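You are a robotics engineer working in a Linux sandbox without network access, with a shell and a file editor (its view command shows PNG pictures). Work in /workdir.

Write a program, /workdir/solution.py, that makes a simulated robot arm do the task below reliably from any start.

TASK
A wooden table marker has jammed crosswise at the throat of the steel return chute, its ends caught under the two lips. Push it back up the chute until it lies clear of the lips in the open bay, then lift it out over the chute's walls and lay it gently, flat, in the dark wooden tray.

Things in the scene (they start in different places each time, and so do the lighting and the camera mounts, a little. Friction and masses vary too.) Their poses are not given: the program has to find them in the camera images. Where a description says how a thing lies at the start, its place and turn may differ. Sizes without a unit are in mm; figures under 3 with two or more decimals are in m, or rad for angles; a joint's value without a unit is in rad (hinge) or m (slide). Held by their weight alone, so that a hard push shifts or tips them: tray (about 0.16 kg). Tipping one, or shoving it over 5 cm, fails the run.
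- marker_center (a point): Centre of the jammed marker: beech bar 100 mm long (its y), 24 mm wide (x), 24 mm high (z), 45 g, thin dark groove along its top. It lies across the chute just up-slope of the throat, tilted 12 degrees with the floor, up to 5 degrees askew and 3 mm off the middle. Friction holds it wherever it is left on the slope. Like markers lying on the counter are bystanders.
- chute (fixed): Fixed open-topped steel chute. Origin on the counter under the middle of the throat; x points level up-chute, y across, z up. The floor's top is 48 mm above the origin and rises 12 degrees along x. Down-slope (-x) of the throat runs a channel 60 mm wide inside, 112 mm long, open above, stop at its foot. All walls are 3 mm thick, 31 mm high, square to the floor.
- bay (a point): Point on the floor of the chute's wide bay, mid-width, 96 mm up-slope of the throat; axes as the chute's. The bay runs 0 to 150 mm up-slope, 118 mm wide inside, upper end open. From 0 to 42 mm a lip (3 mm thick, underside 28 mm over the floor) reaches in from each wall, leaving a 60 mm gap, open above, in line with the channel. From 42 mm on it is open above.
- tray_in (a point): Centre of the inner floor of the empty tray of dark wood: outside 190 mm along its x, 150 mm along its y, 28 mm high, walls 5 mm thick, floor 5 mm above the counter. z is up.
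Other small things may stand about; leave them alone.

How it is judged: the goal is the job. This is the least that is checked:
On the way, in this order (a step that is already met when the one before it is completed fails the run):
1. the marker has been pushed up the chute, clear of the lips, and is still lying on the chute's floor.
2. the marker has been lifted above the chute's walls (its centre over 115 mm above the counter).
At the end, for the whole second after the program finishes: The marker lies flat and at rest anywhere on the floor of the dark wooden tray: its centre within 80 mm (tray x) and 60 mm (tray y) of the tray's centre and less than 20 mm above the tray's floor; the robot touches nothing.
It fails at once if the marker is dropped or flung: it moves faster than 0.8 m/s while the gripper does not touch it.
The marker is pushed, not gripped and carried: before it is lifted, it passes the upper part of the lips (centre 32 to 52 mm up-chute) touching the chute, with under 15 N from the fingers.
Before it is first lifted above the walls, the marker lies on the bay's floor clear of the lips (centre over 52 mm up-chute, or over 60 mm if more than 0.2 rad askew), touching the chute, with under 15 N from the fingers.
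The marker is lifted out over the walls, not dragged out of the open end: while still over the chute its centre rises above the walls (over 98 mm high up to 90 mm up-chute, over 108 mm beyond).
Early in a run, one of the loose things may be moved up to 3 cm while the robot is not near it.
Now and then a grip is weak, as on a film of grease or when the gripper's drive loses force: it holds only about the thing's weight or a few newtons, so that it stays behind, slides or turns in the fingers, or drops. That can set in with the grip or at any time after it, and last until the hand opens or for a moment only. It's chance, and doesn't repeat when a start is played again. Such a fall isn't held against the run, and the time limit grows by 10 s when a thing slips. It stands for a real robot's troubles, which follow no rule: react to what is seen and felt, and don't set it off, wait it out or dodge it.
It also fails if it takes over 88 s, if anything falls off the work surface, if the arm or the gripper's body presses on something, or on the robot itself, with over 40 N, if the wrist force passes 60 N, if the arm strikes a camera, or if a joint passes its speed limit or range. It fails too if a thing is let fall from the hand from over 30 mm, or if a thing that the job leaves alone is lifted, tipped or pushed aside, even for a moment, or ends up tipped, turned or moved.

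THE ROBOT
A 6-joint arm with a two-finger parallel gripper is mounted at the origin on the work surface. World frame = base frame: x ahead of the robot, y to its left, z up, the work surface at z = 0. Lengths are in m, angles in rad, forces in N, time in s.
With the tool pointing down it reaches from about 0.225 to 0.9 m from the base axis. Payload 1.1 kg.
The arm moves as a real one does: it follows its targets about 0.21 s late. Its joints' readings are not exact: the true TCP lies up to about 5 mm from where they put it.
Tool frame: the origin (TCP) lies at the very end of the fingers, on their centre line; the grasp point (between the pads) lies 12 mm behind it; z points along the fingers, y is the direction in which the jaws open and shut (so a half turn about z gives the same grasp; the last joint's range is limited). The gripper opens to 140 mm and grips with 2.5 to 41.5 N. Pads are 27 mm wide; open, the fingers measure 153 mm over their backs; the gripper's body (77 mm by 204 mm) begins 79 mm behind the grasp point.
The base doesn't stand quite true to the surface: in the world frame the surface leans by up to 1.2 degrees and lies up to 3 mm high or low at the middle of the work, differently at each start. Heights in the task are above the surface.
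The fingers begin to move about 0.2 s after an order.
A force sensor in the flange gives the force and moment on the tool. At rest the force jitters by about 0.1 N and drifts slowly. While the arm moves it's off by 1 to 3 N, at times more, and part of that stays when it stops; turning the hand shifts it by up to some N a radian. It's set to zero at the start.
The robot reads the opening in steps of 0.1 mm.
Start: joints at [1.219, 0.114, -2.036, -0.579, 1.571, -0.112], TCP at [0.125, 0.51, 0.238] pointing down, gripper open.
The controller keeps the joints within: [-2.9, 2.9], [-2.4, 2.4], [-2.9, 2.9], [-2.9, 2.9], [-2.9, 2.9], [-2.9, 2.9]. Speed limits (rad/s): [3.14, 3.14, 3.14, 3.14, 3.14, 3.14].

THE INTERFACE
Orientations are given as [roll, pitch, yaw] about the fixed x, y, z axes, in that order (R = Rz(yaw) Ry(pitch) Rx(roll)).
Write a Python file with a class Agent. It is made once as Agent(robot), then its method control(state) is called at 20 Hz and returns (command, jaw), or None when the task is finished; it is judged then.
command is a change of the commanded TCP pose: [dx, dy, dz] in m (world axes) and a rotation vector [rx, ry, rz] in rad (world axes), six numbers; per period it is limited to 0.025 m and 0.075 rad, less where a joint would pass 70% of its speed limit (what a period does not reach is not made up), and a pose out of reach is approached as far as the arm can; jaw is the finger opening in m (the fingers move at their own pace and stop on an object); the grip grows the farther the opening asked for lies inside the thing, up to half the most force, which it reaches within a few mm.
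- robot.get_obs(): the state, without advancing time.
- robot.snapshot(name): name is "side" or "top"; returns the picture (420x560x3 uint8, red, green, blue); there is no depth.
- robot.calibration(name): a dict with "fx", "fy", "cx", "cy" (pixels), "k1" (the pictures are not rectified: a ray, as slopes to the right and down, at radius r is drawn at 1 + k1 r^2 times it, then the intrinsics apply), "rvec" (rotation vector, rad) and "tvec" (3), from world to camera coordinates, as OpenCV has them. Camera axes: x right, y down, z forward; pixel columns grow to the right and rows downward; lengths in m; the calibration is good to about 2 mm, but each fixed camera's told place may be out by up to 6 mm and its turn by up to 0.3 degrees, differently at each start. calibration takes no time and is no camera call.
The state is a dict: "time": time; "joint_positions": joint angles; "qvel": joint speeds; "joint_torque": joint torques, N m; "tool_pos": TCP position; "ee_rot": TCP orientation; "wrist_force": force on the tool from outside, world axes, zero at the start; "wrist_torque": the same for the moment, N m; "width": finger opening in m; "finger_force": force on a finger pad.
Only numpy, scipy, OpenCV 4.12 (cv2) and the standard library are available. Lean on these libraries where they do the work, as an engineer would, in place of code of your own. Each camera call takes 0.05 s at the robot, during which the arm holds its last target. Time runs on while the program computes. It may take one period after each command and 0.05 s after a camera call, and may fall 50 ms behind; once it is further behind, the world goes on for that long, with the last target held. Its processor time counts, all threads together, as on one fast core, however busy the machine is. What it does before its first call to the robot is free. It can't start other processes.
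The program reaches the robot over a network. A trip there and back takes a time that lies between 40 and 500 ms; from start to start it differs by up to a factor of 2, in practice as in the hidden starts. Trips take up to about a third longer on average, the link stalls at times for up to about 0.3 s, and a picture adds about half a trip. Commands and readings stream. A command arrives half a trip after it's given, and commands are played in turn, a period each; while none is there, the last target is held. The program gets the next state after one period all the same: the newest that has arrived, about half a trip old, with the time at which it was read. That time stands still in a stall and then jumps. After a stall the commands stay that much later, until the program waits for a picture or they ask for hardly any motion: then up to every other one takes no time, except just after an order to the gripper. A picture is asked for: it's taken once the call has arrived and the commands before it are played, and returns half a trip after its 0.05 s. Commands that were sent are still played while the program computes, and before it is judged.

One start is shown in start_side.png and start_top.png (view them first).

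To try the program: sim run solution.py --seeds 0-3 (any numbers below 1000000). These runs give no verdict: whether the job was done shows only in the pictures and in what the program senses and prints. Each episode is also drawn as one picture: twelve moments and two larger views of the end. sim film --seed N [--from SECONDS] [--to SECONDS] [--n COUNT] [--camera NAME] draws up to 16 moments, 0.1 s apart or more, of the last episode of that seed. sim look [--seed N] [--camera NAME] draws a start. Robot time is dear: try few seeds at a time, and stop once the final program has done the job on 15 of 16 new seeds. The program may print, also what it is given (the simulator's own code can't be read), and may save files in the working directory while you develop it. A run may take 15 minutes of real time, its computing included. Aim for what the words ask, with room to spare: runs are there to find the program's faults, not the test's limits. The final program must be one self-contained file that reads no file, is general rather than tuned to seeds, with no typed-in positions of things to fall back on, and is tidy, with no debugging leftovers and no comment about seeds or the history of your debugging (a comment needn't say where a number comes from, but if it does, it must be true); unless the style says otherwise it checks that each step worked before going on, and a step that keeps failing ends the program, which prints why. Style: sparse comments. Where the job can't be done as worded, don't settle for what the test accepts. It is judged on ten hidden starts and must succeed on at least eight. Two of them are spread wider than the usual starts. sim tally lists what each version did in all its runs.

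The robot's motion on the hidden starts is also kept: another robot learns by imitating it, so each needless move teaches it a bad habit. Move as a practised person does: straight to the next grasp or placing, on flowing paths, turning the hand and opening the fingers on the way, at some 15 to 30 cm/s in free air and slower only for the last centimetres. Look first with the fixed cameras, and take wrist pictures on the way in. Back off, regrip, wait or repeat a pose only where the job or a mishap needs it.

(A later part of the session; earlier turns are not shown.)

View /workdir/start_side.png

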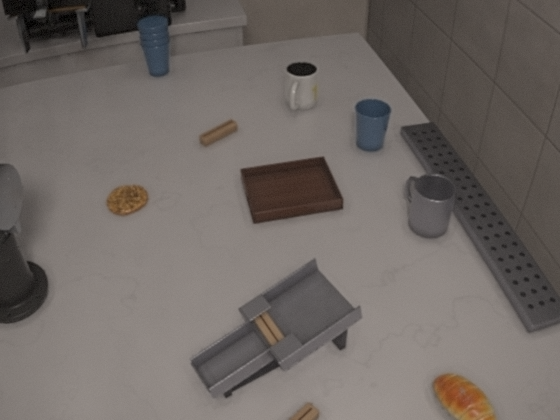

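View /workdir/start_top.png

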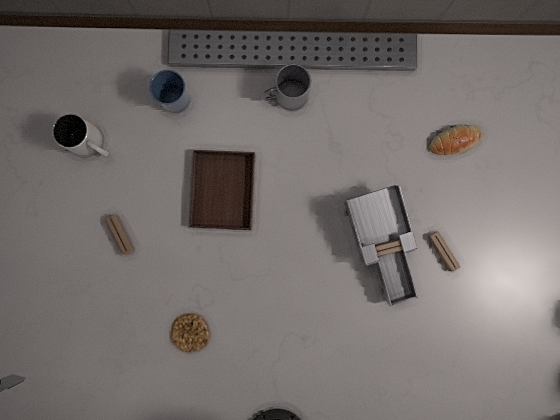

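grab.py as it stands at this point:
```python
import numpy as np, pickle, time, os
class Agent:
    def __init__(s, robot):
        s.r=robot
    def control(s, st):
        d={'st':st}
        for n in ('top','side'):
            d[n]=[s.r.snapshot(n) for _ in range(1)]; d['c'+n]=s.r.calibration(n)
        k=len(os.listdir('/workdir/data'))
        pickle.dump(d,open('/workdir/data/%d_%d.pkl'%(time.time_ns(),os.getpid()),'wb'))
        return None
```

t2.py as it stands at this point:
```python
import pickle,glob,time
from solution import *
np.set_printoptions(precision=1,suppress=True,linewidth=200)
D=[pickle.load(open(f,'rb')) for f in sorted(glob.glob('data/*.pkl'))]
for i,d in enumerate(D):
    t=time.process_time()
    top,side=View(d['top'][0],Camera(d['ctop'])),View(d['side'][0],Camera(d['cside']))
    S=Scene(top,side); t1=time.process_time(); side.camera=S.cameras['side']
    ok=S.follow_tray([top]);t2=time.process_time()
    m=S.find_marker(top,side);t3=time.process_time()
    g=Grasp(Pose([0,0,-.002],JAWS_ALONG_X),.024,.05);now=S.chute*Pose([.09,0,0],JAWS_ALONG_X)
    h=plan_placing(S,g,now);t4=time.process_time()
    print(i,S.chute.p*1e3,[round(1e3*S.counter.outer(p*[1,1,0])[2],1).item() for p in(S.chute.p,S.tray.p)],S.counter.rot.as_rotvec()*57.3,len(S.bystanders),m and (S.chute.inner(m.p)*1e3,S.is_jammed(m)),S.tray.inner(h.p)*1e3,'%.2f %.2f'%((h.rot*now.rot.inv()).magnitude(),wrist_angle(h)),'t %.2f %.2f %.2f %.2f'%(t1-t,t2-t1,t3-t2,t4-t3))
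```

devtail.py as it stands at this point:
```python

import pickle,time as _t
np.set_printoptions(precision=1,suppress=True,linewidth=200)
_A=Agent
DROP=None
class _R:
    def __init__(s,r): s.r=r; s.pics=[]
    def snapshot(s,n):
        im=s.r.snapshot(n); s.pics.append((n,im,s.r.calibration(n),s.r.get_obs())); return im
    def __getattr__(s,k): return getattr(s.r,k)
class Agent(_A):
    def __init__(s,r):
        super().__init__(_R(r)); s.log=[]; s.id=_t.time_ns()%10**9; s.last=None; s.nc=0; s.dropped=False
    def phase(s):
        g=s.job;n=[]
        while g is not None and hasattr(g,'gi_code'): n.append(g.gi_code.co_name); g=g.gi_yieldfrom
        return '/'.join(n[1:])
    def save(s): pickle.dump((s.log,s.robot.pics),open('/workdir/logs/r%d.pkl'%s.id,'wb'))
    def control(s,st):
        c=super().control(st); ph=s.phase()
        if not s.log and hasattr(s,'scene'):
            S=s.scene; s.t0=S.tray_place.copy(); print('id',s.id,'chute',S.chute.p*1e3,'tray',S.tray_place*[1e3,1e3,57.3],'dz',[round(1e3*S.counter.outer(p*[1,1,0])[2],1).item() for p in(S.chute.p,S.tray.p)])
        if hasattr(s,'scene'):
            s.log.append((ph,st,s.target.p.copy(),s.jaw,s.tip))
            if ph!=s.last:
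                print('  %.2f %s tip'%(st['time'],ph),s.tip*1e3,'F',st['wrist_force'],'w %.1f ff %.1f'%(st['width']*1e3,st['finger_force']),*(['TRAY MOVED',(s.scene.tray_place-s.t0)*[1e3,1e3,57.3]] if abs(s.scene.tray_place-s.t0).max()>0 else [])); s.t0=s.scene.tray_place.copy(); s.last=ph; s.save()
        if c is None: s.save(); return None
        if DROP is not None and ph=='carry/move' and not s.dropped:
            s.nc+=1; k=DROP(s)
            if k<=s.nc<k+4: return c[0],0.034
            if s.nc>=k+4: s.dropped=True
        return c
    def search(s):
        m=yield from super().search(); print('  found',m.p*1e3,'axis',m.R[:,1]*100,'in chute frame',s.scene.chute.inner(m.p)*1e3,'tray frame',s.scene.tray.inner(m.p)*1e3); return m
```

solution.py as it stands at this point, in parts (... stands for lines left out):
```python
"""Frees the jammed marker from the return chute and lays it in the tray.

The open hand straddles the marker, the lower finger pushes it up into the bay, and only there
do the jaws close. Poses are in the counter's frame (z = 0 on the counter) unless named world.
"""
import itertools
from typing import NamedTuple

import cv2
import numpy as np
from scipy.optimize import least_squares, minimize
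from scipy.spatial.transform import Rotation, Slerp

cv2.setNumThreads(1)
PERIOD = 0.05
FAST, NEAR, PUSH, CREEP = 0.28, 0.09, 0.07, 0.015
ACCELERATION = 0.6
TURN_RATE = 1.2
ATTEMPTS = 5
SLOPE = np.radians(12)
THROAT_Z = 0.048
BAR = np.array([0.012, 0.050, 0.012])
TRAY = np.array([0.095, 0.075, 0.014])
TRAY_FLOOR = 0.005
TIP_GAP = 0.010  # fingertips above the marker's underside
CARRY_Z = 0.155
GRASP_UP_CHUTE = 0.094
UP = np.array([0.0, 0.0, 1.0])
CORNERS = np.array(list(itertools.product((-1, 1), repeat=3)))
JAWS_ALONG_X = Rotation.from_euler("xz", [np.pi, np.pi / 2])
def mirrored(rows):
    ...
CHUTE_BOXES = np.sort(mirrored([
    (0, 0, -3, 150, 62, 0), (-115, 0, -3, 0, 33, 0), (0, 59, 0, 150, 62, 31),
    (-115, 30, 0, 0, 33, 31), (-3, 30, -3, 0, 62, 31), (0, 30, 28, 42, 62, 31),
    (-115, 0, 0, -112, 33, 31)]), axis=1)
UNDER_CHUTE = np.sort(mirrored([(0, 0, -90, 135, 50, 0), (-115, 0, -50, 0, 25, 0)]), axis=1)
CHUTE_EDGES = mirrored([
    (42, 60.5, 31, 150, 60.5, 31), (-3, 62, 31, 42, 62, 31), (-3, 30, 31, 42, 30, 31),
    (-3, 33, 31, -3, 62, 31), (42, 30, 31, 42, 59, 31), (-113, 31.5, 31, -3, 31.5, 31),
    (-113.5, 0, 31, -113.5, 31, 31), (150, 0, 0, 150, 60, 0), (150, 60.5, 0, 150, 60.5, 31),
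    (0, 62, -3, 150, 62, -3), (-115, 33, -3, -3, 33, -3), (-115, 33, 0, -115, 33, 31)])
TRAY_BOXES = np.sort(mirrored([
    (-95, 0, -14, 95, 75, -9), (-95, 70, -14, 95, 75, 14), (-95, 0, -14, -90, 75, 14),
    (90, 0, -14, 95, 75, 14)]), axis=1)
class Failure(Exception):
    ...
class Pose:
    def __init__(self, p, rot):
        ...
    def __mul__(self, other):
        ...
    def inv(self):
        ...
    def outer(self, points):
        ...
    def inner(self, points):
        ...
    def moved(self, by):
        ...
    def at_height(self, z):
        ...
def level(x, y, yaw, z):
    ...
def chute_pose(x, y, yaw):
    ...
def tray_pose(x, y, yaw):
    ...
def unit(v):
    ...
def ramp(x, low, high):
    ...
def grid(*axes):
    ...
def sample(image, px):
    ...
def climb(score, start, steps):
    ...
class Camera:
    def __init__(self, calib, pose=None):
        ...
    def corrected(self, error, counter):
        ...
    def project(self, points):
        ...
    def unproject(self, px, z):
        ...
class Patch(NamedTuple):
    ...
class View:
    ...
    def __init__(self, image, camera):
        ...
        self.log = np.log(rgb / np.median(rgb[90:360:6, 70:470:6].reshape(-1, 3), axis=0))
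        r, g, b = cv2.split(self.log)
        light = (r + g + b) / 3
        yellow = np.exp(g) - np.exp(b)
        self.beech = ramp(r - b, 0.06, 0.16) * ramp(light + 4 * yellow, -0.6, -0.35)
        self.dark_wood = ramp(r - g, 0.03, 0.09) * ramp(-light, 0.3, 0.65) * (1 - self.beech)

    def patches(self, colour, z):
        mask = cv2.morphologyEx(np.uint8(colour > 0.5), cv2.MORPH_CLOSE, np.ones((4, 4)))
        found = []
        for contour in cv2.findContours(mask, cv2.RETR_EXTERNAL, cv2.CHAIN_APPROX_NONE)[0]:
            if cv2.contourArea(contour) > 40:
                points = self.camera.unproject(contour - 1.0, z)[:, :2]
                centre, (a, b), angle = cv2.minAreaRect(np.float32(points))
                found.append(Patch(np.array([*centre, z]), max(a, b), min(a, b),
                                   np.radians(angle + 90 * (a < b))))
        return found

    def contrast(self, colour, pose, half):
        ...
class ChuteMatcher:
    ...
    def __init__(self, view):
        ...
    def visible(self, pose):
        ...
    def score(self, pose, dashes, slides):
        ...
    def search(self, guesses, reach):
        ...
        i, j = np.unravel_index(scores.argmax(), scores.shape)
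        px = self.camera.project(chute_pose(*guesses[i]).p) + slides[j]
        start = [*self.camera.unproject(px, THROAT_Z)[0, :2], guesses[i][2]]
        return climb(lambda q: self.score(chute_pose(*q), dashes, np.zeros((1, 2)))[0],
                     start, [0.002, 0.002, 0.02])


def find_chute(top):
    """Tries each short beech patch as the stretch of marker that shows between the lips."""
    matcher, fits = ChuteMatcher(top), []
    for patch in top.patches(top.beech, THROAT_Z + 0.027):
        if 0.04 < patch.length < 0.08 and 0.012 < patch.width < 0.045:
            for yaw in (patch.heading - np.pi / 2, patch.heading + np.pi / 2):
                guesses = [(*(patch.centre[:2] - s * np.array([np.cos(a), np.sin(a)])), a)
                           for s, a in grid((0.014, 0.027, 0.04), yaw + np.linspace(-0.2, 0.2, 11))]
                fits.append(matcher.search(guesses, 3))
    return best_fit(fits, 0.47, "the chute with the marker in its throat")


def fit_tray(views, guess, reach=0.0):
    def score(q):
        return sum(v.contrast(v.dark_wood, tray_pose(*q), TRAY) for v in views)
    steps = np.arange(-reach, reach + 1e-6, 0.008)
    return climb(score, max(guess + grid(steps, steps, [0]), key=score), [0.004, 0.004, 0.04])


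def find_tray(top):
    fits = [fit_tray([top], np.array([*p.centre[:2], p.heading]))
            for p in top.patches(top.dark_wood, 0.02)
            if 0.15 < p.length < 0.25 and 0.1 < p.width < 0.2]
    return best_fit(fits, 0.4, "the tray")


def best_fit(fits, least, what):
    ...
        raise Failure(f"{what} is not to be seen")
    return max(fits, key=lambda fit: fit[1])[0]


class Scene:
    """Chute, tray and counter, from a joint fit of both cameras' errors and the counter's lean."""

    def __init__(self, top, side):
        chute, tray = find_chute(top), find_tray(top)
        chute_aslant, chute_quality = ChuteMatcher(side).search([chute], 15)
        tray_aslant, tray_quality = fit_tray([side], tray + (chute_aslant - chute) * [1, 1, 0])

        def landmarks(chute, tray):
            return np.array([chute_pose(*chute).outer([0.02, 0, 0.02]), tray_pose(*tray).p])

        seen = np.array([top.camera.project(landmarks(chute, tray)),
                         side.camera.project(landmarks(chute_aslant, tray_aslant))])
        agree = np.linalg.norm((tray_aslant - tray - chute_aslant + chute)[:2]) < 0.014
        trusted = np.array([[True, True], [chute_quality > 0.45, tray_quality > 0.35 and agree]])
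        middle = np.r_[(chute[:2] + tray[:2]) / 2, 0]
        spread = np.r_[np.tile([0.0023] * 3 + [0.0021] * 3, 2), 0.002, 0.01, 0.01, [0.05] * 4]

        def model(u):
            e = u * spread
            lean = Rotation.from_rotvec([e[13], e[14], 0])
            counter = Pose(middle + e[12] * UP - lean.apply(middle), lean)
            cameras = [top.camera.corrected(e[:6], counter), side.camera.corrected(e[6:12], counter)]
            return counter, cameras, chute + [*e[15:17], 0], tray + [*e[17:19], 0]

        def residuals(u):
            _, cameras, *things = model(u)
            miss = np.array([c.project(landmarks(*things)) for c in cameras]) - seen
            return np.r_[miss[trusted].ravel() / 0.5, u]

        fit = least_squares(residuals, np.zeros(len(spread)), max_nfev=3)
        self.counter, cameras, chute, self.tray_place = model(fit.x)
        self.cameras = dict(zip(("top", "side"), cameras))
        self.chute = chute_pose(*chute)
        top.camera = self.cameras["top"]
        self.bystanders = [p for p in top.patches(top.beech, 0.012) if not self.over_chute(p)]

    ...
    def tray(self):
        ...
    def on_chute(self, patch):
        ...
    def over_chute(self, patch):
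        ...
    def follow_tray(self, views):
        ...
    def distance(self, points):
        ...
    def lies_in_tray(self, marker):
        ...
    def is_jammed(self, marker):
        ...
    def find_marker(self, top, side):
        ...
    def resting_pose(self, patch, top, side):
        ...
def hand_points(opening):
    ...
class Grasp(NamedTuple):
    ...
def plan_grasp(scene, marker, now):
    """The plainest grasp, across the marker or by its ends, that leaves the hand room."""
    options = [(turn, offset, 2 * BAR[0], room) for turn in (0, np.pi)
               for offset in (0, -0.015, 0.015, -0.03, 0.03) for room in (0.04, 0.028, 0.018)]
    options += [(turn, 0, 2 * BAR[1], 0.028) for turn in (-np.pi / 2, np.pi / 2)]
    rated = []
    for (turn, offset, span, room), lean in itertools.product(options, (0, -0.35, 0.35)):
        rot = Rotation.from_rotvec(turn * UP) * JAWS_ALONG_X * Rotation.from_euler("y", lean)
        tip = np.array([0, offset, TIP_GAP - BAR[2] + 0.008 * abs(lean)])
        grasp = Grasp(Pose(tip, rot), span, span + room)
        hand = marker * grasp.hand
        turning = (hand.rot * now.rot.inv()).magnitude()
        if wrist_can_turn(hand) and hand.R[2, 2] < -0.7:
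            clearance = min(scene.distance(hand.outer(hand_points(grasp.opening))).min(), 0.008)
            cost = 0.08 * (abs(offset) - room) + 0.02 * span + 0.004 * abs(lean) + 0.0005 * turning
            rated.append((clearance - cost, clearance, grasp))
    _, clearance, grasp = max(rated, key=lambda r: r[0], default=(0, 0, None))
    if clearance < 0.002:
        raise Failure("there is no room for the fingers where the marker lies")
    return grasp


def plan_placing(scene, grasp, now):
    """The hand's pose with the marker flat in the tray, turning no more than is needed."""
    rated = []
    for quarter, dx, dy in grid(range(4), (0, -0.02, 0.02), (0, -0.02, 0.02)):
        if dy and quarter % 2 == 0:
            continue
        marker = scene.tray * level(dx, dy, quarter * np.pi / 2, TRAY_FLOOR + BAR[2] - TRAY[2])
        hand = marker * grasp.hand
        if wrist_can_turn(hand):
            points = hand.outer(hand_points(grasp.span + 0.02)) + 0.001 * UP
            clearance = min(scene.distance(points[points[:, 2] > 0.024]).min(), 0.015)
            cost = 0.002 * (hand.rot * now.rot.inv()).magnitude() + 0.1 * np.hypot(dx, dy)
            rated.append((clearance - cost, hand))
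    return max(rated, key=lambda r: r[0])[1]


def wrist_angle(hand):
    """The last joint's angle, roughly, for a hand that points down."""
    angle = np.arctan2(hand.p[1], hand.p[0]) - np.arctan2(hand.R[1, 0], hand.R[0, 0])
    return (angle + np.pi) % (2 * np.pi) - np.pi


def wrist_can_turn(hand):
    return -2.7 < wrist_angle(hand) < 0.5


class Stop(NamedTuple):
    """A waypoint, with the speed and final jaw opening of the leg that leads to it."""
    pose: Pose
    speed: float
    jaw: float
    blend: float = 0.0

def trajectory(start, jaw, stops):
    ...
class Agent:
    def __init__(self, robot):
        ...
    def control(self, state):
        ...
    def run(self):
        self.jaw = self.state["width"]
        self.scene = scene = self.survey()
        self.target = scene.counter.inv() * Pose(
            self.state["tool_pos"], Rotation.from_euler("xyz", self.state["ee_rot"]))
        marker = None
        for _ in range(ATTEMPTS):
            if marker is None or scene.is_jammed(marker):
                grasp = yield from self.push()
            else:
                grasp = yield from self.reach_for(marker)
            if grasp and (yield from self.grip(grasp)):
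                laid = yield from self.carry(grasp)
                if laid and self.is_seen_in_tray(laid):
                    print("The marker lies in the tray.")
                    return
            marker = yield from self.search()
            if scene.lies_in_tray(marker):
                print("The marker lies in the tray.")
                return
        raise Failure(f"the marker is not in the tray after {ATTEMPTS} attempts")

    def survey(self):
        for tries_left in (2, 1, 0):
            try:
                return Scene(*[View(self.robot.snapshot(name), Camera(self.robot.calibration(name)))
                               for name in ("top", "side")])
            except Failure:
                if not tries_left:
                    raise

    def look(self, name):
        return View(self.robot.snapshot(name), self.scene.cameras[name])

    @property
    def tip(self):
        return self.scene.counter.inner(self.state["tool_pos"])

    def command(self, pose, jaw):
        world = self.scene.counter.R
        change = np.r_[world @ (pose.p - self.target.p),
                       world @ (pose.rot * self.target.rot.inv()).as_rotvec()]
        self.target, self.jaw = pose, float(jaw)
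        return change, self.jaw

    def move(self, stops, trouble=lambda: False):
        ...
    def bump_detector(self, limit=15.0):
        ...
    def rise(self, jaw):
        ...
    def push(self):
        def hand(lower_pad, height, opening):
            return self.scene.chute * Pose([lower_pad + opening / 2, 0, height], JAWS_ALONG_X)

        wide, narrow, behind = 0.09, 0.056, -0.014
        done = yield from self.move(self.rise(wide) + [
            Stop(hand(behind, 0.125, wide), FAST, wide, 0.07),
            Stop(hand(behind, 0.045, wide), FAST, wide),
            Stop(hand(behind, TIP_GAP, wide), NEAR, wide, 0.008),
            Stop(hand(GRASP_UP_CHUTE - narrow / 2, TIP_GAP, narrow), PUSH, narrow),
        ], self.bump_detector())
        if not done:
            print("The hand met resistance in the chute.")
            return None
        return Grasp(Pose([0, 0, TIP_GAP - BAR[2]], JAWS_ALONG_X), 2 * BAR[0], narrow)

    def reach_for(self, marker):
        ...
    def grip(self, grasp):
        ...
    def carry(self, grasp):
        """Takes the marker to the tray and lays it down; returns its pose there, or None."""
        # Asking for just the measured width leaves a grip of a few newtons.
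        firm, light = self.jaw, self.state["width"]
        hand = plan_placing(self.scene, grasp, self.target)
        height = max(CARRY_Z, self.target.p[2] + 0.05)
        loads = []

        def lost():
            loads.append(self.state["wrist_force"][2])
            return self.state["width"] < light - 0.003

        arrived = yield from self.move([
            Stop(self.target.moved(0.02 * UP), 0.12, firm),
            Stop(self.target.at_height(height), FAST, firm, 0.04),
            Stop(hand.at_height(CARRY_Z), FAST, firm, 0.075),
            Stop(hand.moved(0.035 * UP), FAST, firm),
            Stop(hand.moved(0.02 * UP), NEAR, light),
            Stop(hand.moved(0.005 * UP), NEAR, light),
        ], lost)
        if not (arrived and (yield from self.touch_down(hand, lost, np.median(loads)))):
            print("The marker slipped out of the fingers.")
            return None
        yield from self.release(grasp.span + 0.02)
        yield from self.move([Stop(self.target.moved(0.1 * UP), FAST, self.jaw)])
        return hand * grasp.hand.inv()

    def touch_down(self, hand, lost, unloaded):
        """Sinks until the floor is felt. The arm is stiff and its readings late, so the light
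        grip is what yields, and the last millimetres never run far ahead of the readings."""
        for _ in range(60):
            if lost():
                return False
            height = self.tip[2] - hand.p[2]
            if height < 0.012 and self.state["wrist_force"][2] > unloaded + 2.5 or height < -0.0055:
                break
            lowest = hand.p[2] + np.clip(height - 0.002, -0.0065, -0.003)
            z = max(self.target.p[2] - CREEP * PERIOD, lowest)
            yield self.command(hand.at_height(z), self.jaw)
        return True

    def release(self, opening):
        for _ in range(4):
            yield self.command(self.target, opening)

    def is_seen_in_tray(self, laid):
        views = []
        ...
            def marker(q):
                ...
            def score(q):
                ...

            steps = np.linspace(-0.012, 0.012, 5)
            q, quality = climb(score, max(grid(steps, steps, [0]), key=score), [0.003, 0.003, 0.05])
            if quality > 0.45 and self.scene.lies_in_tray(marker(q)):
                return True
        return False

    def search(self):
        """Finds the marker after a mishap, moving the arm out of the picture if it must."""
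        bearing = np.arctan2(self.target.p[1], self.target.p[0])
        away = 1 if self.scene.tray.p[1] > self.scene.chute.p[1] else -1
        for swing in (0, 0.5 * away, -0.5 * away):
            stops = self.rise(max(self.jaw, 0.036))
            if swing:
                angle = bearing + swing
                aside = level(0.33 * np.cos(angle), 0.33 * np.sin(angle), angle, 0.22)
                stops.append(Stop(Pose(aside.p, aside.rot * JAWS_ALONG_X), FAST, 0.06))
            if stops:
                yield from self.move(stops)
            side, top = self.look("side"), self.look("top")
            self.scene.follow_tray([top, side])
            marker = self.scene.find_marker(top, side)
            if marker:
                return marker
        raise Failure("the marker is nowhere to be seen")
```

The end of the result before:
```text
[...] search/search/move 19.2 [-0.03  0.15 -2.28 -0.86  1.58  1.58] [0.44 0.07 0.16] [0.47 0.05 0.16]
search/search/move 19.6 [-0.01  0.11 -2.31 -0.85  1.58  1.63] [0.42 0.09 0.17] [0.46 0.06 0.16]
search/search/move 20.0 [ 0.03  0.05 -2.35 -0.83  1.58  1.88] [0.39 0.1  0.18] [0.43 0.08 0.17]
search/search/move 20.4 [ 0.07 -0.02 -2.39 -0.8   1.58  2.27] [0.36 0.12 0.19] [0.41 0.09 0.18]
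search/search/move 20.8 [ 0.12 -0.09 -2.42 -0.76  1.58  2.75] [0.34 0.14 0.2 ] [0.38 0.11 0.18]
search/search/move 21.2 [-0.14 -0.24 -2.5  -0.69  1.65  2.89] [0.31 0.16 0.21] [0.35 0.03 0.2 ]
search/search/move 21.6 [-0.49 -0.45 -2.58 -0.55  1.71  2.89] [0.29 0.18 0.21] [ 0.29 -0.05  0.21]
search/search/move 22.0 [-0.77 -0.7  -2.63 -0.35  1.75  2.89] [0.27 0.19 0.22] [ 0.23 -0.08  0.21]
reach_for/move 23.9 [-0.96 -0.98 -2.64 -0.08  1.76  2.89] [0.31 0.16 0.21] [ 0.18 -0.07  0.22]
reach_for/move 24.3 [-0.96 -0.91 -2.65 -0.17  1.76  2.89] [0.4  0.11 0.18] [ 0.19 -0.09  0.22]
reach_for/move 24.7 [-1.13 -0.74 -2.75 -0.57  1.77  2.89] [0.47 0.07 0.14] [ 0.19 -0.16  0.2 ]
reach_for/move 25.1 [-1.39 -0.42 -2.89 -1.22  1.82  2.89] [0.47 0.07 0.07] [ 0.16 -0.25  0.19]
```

```bash
cd /workdir; python3 - <<'E'
s=open('solution.py').read()
def rep(a,b):
    global s
    assert s.count(a)==1,a
    s=s.replace(a,b)
rep('import itertools\n','import itertools\nfrom collections import deque\n')
rep(s[s.index('def wrist_angle'):s.index('class Stop')],'''def turning(now, hand):
    """The turn from one downward hand pose to another; infinite if the wrist would run out."""
    def wrap(angle):
        return (angle + np.pi) % (2 * np.pi) - np.pi

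    bearing = np.arctan2(hand.p[1], hand.p[0]), np.arctan2(now.p[1], now.p[0])
    yaw = np.arctan2(hand.R[1, 0], hand.R[0, 0]), np.arctan2(now.R[1, 0], now.R[0, 0])
    wrist = wrap(bearing[1] - yaw[1]) + bearing[0] - bearing[1] - wrap(yaw[0] - yaw[1])
    return (hand.rot * now.rot.inv()).magnitude() if abs(wrist) < 2.65 else np.inf


''')
rep('''        turning = (hand.rot * now.rot.inv()).magnitude()
        if wrist_can_turn(hand) and hand.R[2, 2] < -0.7:
''','''        effort = turning(now, hand)
        if effort < np.inf and hand.R[2, 2] < -0.7:
''')
rep('0.0005 * turning','0.0005 * effort')
rep('''        if wrist_can_turn(hand):
            points = hand.outer(hand_points(grasp.span + 0.02)) + 0.001 * UP
            clearance = min(scene.distance(points[points[:, 2] > 0.024]).min(), 0.015)
            cost = 0.002 * (hand.rot * now.rot.inv()).magnitude() + 0.1 * np.hypot(dx, dy)
            rated.append((clearance - cost, hand))
''','''        points = hand.outer(hand_points(grasp.span + 0.02))
        clearance = min(scene.distance(points[points[:, 2] > 0.024]).min(), 0.015)
        rated.append((clearance - 0.002 * turning(now, hand) - 0.1 * np.hypot(dx, dy), hand))
''')
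rep('''        def hand(lower_pad, height, opening):
            return self.scene.chute * Pose([lower_pad + opening / 2, 0, height], JAWS_ALONG_X)
''','''        chute = self.scene.chute
        rot = min((JAWS_ALONG_X, Rotation.from_rotvec(np.pi * UP) * JAWS_ALONG_X),
                  key=lambda r: turning(self.target, chute * Pose(np.zeros(3), r)))

        def hand(lower_pad, height, opening):
            return chute * Pose([lower_pad + opening / 2, 0, height], rot)
''')
rep('Pose([0, 0, TIP_GAP - BAR[2]], JAWS_ALONG_X)','Pose([0, 0, TIP_GAP - BAR[2]], rot)')
rep('''        marker = None
        for _ in range(ATTEMPTS):
''','''        self.trail = deque([self.target.p], maxlen=60)
        marker = None
        for _ in range(ATTEMPTS):
''')
rep('''        world = self.scene.counter.R
''','''        if np.linalg.norm(np.array(self.trail) - self.tip, axis=1).min() > 0.04:
            raise Failure("the arm does not follow its path")
        self.trail.append(pose.p)
        world = self.scene.counter.R
''')
rep('''            if grasp and (yield from self.grip(grasp)):
                laid = yield from self.carry(grasp)
                if laid and self.is_seen_in_tray(laid):
                    print("The marker lies in the tray.")
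                    return
            marker = yield from self.search()
            if scene.lies_in_tray(marker):
                print("The marker lies in the tray.")
                return
        raise Failure(f"the marker is not in the tray after {ATTEMPTS} attempts")
''','''            held = grasp and (yield from self.grip(grasp))
            laid = held and (yield from self.carry(grasp))
            if laid and self.is_seen_in_tray(laid):
                break
            marker = yield from self.search(under_hand=laid or not held)
            if scene.lies_in_tray(marker):
                break
        else:
            raise Failure(f"the marker is not in the tray after {ATTEMPTS} attempts")
        print("The marker lies in the tray.")
''')
rep(s[s.index('    def search(self):'):],'''    def search(self, under_hand):
        """Finds the marker after a mishap, moving the arm out of the picture if it must."""
        here = self.target
        away = 0.5 if self.scene.tray.p[1] > self.scene.chute.p[1] else -0.5
        for swing in (away, -away) if under_hand else (0, away, -away):
            jaw = max(self.jaw, 0.036)
            stops = self.rise(jaw)
            if swing:
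                drawn_in = Pose([*0.33 * unit(here.p[:2]), 0.22], here.rot)
                stops.append(Stop(level(0, 0, swing, 0) * drawn_in, FAST, jaw))
            if stops:
                yield from self.move(stops)
            side, top = self.look("side"), self.look("top")
            self.scene.follow_tray([top, side])
            marker = self.scene.find_marker(top, side)
            if marker:
                return marker
        raise Failure("the marker cannot be made out in the pictures")
''')
rep('''        loads = []

        def lost():
            loads.append(self.state["wrist_force"][2])
''','''
        def lost():
''')
rep('lost, np.median(loads))))','lost)))')
rep(s[s.index('    def touch_down'):s.index('    def release')],'''    def touch_down(self, hand, lost):
        """Sinks until the floor is felt. The arm is stiff and its readings late, so the light
        grip is what yields, and the last millimetres never run far ahead of the readings."""
        loads = []
        for _ in range(50):
            if lost():
                return False
            loads.append(self.state["wrist_force"][2])
            height = self.tip[2] - hand.p[2]
            felt = height < 0.008 and min(loads[-2:]) > np.median(loads) + 1.8
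            if felt or height < -0.004:
                break
            lowest = hand.p[2] + np.clip(height - 0.003, -0.006, -0.003)
            z = max(self.target.p[2] - CREEP * PERIOD, lowest)
            yield self.command(hand.at_height(z), self.jaw)
        return True

''')
rep('''    def patches(self, colour, z):
        mask = cv2.morphologyEx(np.uint8(colour > 0.5)''','''    def patches(self, colour, z, cut=0.5):
        mask = cv2.morphologyEx(np.uint8(colour > cut)''')
rep('def find_chute(top):','def find_chute(top, cut):')
rep('THROAT_Z + 0.027):','THROAT_Z + 0.027, cut):')
rep('def find_tray(top):','def find_tray(top, cut):')
rep('top.dark_wood, 0.02)','top.dark_wood, 0.02, cut)')
rep('''    def __init__(self, top, side):
        chute, tray = find_chute(top), find_tray(top)''','''    def __init__(self, top, side, cut):
        chute, tray = find_chute(top, cut), find_tray(top, cut)''')
rep(s[s.index('    def survey'):s.index('    def look')],'''    def survey(self):
        """Looks with both cameras, and again with other colour thresholds if that fails."""
        for cut in (0.5, 0.2, 0.9):
            top, side = (View(self.robot.snapshot(name), Camera(self.robot.calibration(name)))
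                         for name in ("top", "side"))
            try:
                return Scene(top, side, cut)
            except Failure as why:
                failure = why
        raise failure

''')
open('solution.py','w').write(s)
E
sed -i 's/def search(s):/def search(s,**k):/; s/super().search()/super().search(**k)/' devtail.py
sed -i 's/S=Scene(top,side)/S=Scene(top,side,.5)/; s/wrist_angle(h)/turning(now,h)/' t2.py
sim run grab.py --seeds 20-55 | grep -c ran
cat > t3.py <<'E'
import pickle,glob,time,solution
from solution import *
np.set_printoptions(precision=1,suppress=True,linewidth=200)
D=[pickle.load(open(f,'rb')) for f in sorted(glob.glob('data/*.pkl'))]
T=[]
for i,d in enumerate(D):
    top,side=View(d['top'][0],Camera(d['ctop'])),View(d['side'][0],Camera(d['cside']))
    ok=[]
    for c in(.5,.2,.9):
        try: find_chute(top,c);ok.append(1)
        except Failure: ok.append(0)
        try: find_tray(top,c);ok.append(1)
        except Failure: ok.append(0)
    try: a,t=find_chute(top,.5),find_tray(top,.5)
    except Failure as e: print(i,e,ok);continue
    q=ChuteMatcher(top).search([a],0)[1];b,q2=ChuteMatcher(side).search([a],15);t2,q3=fit_tray([side],t+(b-a)*[1,1,0]);q4=fit_tray([top],t)[1]
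    S=Scene(top,side,.5);k=np.array([1e3,1e3,57.3])
    print(i,*ok,a*k,t*k,(b-a)*k,(t2-t-b+a)*k,'%.2f %.2f %.2f %.2f'%(q,q2,q4,q3),S.counter.rot.as_rotvec()[:2]*57.3,S.on_chute([p for p in top.patches(top.beech,.012) if S.over_chute(p)][0])[:2]*1e3)
    im=d['top'][0][:,:,::-1].copy()
    for u in np.vstack([top.camera.project(S.chute.outer(ChuteMatcher(top).visible(S.chute)[:,0])),top.camera.project(S.tray.outer(CORNERS*TRAY))]).round().astype(int): cv2.circle(im,u,0,(0,255,0),-1)
    cv2.putText(im,str(i),(95,80),0,.7,(0,255,0),2);T.append(im[50:350,90:460])
T=T[20:56]
cv2.imwrite('z.png',np.vstack([np.hstack(T[i:i+6]) for i in range(0,len(T)-5,6)]))
E
python3 t3.py
```

View /workdir/z.png

```text
36
0 1 1 1 1 1 1 [550.9  86.4 -19.8] [ 571.3 -159.8    6.6] [-6.8 -1.8 -0.4] [-0.7 -1.   0.1] 0.75 0.74 0.93 0.86 [0.2 0. ] [17.7  1. ]
1 1 1 1 1 1 1 [607.5 167.  -16.4] [ 546.2 -110.2  167.3] [-1.1  7.2 -1.6] [ 0.5 -4.7  1. ] 0.72 0.76 0.91 0.71 [ 0.3 -0.1] [17.2  3. ]
2 1 1 1 1 1 1 [ 436.5 -128.     3.7] [562.2 177.4 170.1] [-2.2 -3.6 -0.5] [ 1.6 -0.5  0.5] 0.70 0.65 0.92 0.75 [ 0.1 -0. ] [19.7 -0.9]
3 1 1 1 1 1 1 [ 581.5 -118.3   18.1] [417.7 201.4 177.1] [  4.  -18.5  -0.8] [1.5 5.1 0.4] 0.65 0.68 0.88 0.75 [0.5 0.3] [17.6 -1. ]
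4 1 1 1 1 1 1 [547.9  82.4 -17. ] [ 599.3 -234.   170.4] [2.2 3.3 0.1] [-1.1 -3.1 -0.2] 0.66 0.64 0.85 0.70 [0.3 0. ] [17.5  1.3]
5 1 1 1 1 1 1 [ 429.7 -200.4   -9.3] [504.7  88.7 166.7] [ 0.8 -5.4  0.4] [-0.9  8.  -0.2] 0.65 0.76 0.93 0.91 [ 0.8 -0.2] [17.9 -0.4]
6 1 1 1 1 1 1 [ 562.3 -193.2  -11. ] [415.5 258.3   9.4] [-1.9  0.3  0.9] [-0.9  9.5 -0.6] 0.66 0.60 0.91 0.91 [0.6 0.2] [19.8 -1.9]
7 1 1 1 1 1 1 [540.7 249.4  -4.3] [ 655.3 -174.6  175.4] [ 6.2  8.6 -2.1] [-2.8 -3.4  1.1] 0.57 0.72 0.79 0.73 [0.1 0. ] [17.6  0.6]
8 1 1 1 1 1 1 [461.5  -3.5  10.8] [480.8 197.   11.8] [-11.9  -0.6  -0.7] [-0.  -2.5 -0.8] 0.74 0.77 0.91 0.44 [-0.2  0. ] [19.7  0.9]
9 1 1 1 1 1 1 [513.  239.3  10.5] [446.6 -50.3 176.2] [-4.  -9.3  0.4] [ 2.8  3.1 -0.7] 0.64 0.55 0.93 0.71 [-0.1  0. ] [17.4  1.2]
10 1 1 1 1 1 1 [502.8  41.  -14.1] [ 471.6 -207.9    9.7] [-2.2 10.6 -0.1] [-0.9 -2.4 -0. ] 0.67 0.63 0.90 0.54 [ 0.1 -0. ] [17.   0.2]
11 1 1 1 1 1 1 [484.1  65.5 -20. ] [ 392.7 -187.1  169.5] [ 5.5 -2.6  1.9] [ 1.6  2.2 -1.5] 0.67 0.57 0.89 0.65 [-0.2  0.1] [17.7 -0.2]
12 1 1 1 1 1 1 [ 434.2 -142.2  -13.6] [472.6 111.5 168.7] [-6.8 -0.2  1.8] [-1.1 -0.  -0.7] 0.66 0.62 0.89 0.77 [-0.  0.] [19.  -0.3]
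13 1 1 1 1 1 1 [ 522.5 -221.5   -9.6] [513.3  77.  165.6] [-9.2 -1.5 -0.9] [2.3 0.6 0.5] 0.66 0.80 0.91 0.87 [0.2 0. ] [17.4  0.4]
14 1 1 1 1 1 1 [499.1 -80.2  15. ] [623.3 201.1   6.3] [ 0.2 -8.6 -0.2] [-0.4 -2.6 -0.5] 0.68 0.61 0.87 0.69 [-0.1  0. ] [20.2 -0.3]
15 1 1 1 1 1 1 [480.9 142.3 -17.8] [ 474.1 -243.6  175.8] [-1.6 -4.9 -0.6] [-1.6 -5.4  0.7] 0.62 0.72 0.80 0.79 [ 0.7 -0. ] [18.9  1.3]
16 1 1 1 1 1 1 [450.6 -78.5  -5.9] [628.  251.6   9.8] [ 4.3  2.9 -0.4] [-1.9 -1.3  0.7] 0.68 0.66 0.94 0.83 [-0.2  0.1] [18.5 -0.7]
17 1 1 1 1 1 1 [584.1 166.5  -5.7] [ 455.2 -123.3    3.1] [ 3.1 -5.5  1.2] [ 2.9 -2.8 -1.3] 0.72 0.74 0.83 0.67 [ 0.3 -0.2] [18.4  1.1]
18 1 1 1 1 1 1 [ 598.8 -121.8  -17.2] [517.1 275.    1.6] [-3.1 -5.6 -0.5] [1.8 2.8 0.4] 0.69 0.67 0.83 0.86 [0.4 0.1] [18.  -0.4]
19 1 1 1 1 1 1 [ 484.4 -167.6  -16.2] [574.2 100.8   2.3] [0.7 5.9 0.1] [-0.9  4.6  0.1] 0.69 0.62 0.90 0.86 [ 0.3 -0.1] [16.9 -0.6]
20 1 1 1 1 1 1 [ 571.  -140.5    0.1] [438.3 203.   14.2] [1.4 4.  0.9] [ -2.1 -10.3  -0.7] 0.74 0.61 0.92 0.61 [-0.9 -0.4] [18.4 -1.6]
21 1 1 1 1 1 1 [612.3 -59.7   6.4] [570.4 175.    9.5] [-0.1  3.7 -0.3] [-1.3  0.2 -0.9] 0.70 0.63 0.89 0.60 [-0. -0.] [18.7 -0.1]
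22 1 1 1 1 1 1 [566.9 138.  -16.8] [462.5 -73.1 168.9] [-10.3 -12.9  -0.1] [ 2.4  4.6 -0.9] 0.69 0.70 0.92 0.83 [-0.3  0.2] [17.6  0.2]
23 1 1 1 1 1 1 [477.5  76.8 -16.2] [ 596.5 -137.5  171.6] [-7.3  0.8  0.3] [1.5 2.8 0.4] 0.71 0.68 0.92 0.82 [-0.3 -0.1] [20.4  0.9]
24 1 1 1 1 1 1 [565.3 220.8   9.4] [ 468.8 -114.8  170.3] [ 3.4 -3.5 -0.5] [2.8 0.2 1.1] 0.63 0.63 0.82 0.76 [-0.  0.] [18.5  0.3]
25 1 1 1 1 1 1 [569.7  -5.9  -5.6] [ 433.1 -163.2    8.7] [ 6.9  5.6 -0.3] [-1.2  0.3 -0.9] 0.61 0.59 0.88 0.84 [-0.1  0.1] [18.9  0.6]
26 1 1 1 1 1 1 [488.1 -83.4  -0.9] [440.3  91.6 168.3] [  0.7 -19.2   1.8] [ 4.1  2.  -1.3] 0.63 0.76 0.90 0.62 [0.3 0.1] [18.6  0. ]
27 1 1 1 1 1 1 [ 551.5 -181.    -6.7] [425.7 250.7 171.6] [-8.3  1.3 -0.1] [1.8 3.6 0.5] 0.63 0.62 0.90 0.83 [0.3 0.1] [21.7 -1.2]
28 1 1 1 1 1 1 [516.  261.4  -8.7] [ 488.2 -299.5  176.9] [ 0.1 -3.1 -1. ] [-3.1  5.4  0.9] 0.63 0.62 0.91 0.58 [-0.4  0. ] [19.   2.7]
29 1 1 1 1 1 1 [466.8  86.5   3.7] [ 583.5 -167.6  168.9] [ 5.5 -5.1 -0.1] [-0.5  5.1  0.3] 0.70 0.63 0.91 0.71 [-0.5 -0.2] [18.   0.6]
30 1 1 1 1 1 1 [ 436.4 -198.9   -0.9] [620.2 158.8 171. ] [-14.5  -5.   -0.1] [-2.   1.4  0.2] 0.73 0.57 0.92 0.84 [ 0.2 -0.1] [18.9 -0.1]
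31 1 1 1 1 1 1 [509.2  99.4 -18.6] [ 603.6 -151.    13.3] [ 3.  -3.2 -0.4] [-1.9 -1.9  0.3] 0.63 0.63 0.91 0.69 [0.2 0.1] [19.2  1.6]
32 1 1 1 1 1 1 [449.  148.3   6.1] [ 445.4 -132.    11.8] [ 4.4  4.4 -1. ] [-1.7 -1.6 -0.3] 0.66 0.65 0.78 0.67 [ 0.1 -0. ] [19.4  3.1]
33 1 1 1 1 1 1 [580.3 -97.3  -6.9] [491.4 114.7   5. ] [ 3.4  0.2 -0.1] [-1.1  0.6 -0.2] 0.69 0.79 0.92 0.69 [0. 0.] [16.6  2.4]
34 1 1 1 1 1 1 [ 544.4 -109.    -9.6] [610.5 218.3   1.1] [-1.8 -7.7 -0.5] [ 6.7 -1.3 -0.7] 0.67 0.64 0.89 0.54 [ 0.1 -0. ] [19.2 -1.5]
35 1 1 1 1 1 1 [ 414.  -147.    17.8] [515.   54.3  11.8] [-4.4 -7.6  0.8] [-1.6 -1.2 -0.7] 0.66 0.58 0.89 0.55 [-0.  0.] [18.4 -2.1]
36 1 1 1 1 1 1 [ 468.1 -193.5    8.5] [610. 172. 168.] [-6.8  2.4 -0.4] [-0.1 -4.1  0.7] 0.70 0.72 0.93 0.61 [-0.3  0.1] [17.3 -4.4]
37 1 1 1 1 1 1 [399.5 231.6  -4.3] [ 640.8 -189.8   10.8] [ 0.7 12.  -0.8] [ 0.9 -7.2  0.1] 0.65 0.75 0.91 0.84 [0.3 0.2] [19.4  1.1]
38 1 1 1 1 1 1 [ 421.2 -115.8   -7.8] [520.3 215.9 172.3] [ 0.9 -3.4  0.5] [ 1.3  1.1 -0.5] 0.68 0.57 0.88 0.78 [ 0.1 -0. ] [19.1 -0.2]
39 1 1 1 1 1 1 [435.6 143.7   5.8] [ 633.  -190.9    0.2] [-0.4  4.3  0.1] [ 1.4  0.5 -0.4] 0.65 0.66 0.82 0.81 [-0.1 -0.1] [21.   1.7]
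40 1 1 1 1 1 1 [ 494.5 -180.9  -17.1] [472.2 109.7 175.4] [15.8 10.1 -1.2] [-0.7  2.   0.4] 0.65 0.82 0.89 0.83 [-0. -0.] [16.7 -1.1]
41 1 1 1 1 1 1 [452.7 192.7  12.9] [595.7 -65.6   3. ] [ 3.6 -6.5  0.8] [ 2.3 -1.3 -0.9] 0.69 0.63 0.76 0.50 [0.2 0.1] [19.5  2. ]
42 1 1 1 1 1 1 [543.3  68.2   7.7] [ 499.8 -179.5    7.9] [ 0.8 12.   0.6] [ 2.2 -5.2 -0.4] 0.69 0.68 0.81 0.88 [ 0.4 -0.1] [19.2 -0.4]
43 1 1 1 1 1 1 [526.2 129.3  13.3] [ 495.8 -171.4  173.3] [ 7.4 -8.6  1. ] [ 0.2  4.1 -1.2] 0.75 0.69 0.93 0.82 [-0.3  0.1] [16.4  1.9]
44 1 1 1 1 1 1 [440.1 245.9  19. ] [ 518.5 -215.4  175.1] [ -4.  -16.7   1. ] [-0.8 13.7 -0.4] 0.63 0.62 0.92 0.59 [-0.8 -0.1] [20.4  1.2]
45 1 1 1 1 1 1 [546.2 258.2  11.8] [ 425.7 -135.     2.9] [-12.5  10.1  -0.2] [ 2.5  0.8 -0. ] 0.71 0.65 0.93 0.87 [-0.3  0.1] [17.7  2.3]
46 1 1 1 1 1 1 [554.5 167.2   5. ] [ 501.3 -262.8    7.9] [-1.4  7.1  0.3] [ 4.9 -0.5 -0.2] 0.56 0.69 0.83 0.67 [-0.1  0. ] [19.1  1.3]
47 1 1 1 1 1 1 [592.2 166.4 -16.4] [650.6 -53.   10.4] [ -9.1 -12.1  -0.6] [0.2 4.2 0.1] 0.70 0.72 0.89 0.78 [-0.2 -0. ] [17.7  1.2]
48 1 1 1 1 1 1 [477.8 236.6   8. ] [ 633.6 -146.6    0.9] [-7.   5.6  0.3] [ 3.6  5.  -1.5] 0.69 0.69 0.87 0.74 [-0.5 -0.2] [19.9  3.4]
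49 1 1 1 1 1 1 [587.  161.4   3.7] [ 547.4 -162.3   14. ] [ 6.3  5.9 -0.2] [-0.9 -7.   0.2] 0.70 0.62 0.91 0.67 [ 0.6 -0.1] [19.1 -0.1]
50 1 1 1 1 1 1 [586.7  58.8  18.9] [ 535.9 -197.5    1.7] [ 0.4 -4.  -0.4] [ 1.1  0.6 -0.7] 0.72 0.62 0.92 0.67 [-0.  0.] [16.9 -0.6]
51 1 1 1 1 1 1 [ 435.4 -104.4  -10.6] [497.2  47.1   6.6] [-6.6 -8.  -0.2] [ 0.2 -2.2  0.4] 0.65 0.79 0.91 0.42 [-0.1  0. ] [16.6 -0.6]
52 1 1 1 1 1 1 [505.1 -76.  -19.8] [482.6 264.1 166.1] [ 6.   7.6 -1.2] [ 0.7 -1.9  1.7] 0.72 0.56 0.84 0.77 [-0.3 -0. ] [17.8 -1.1]
53 1 1 1 1 1 1 [ 563.2 -249.6   17.9] [528.3 157.4   5.6] [ 4.2  5.4 -1.1] [ 1.8  2.3 -0.1] 0.73 0.64 0.91 0.80 [0.1 0. ] [18.6 -2.2]
54 1 1 1 1 1 1 [ 417.4 -256.4    3.8] [635.4  81.8 169.4] [-7.8  1.1 -0.8] [ 2.7 -0.5  0.1] 0.60 0.62 0.87 0.88 [-0. -0.] [18.8 -3.2]
55 1 1 1 1 1 1 [ 478.1 -103.9  -10.8] [609.8 203.1  12.3] [8.2 3.4 0.1] [-3.   2.  -0.1] 0.67 0.67 0.88 0.71 [ 0. -0.] [15.7 -1.5]
```

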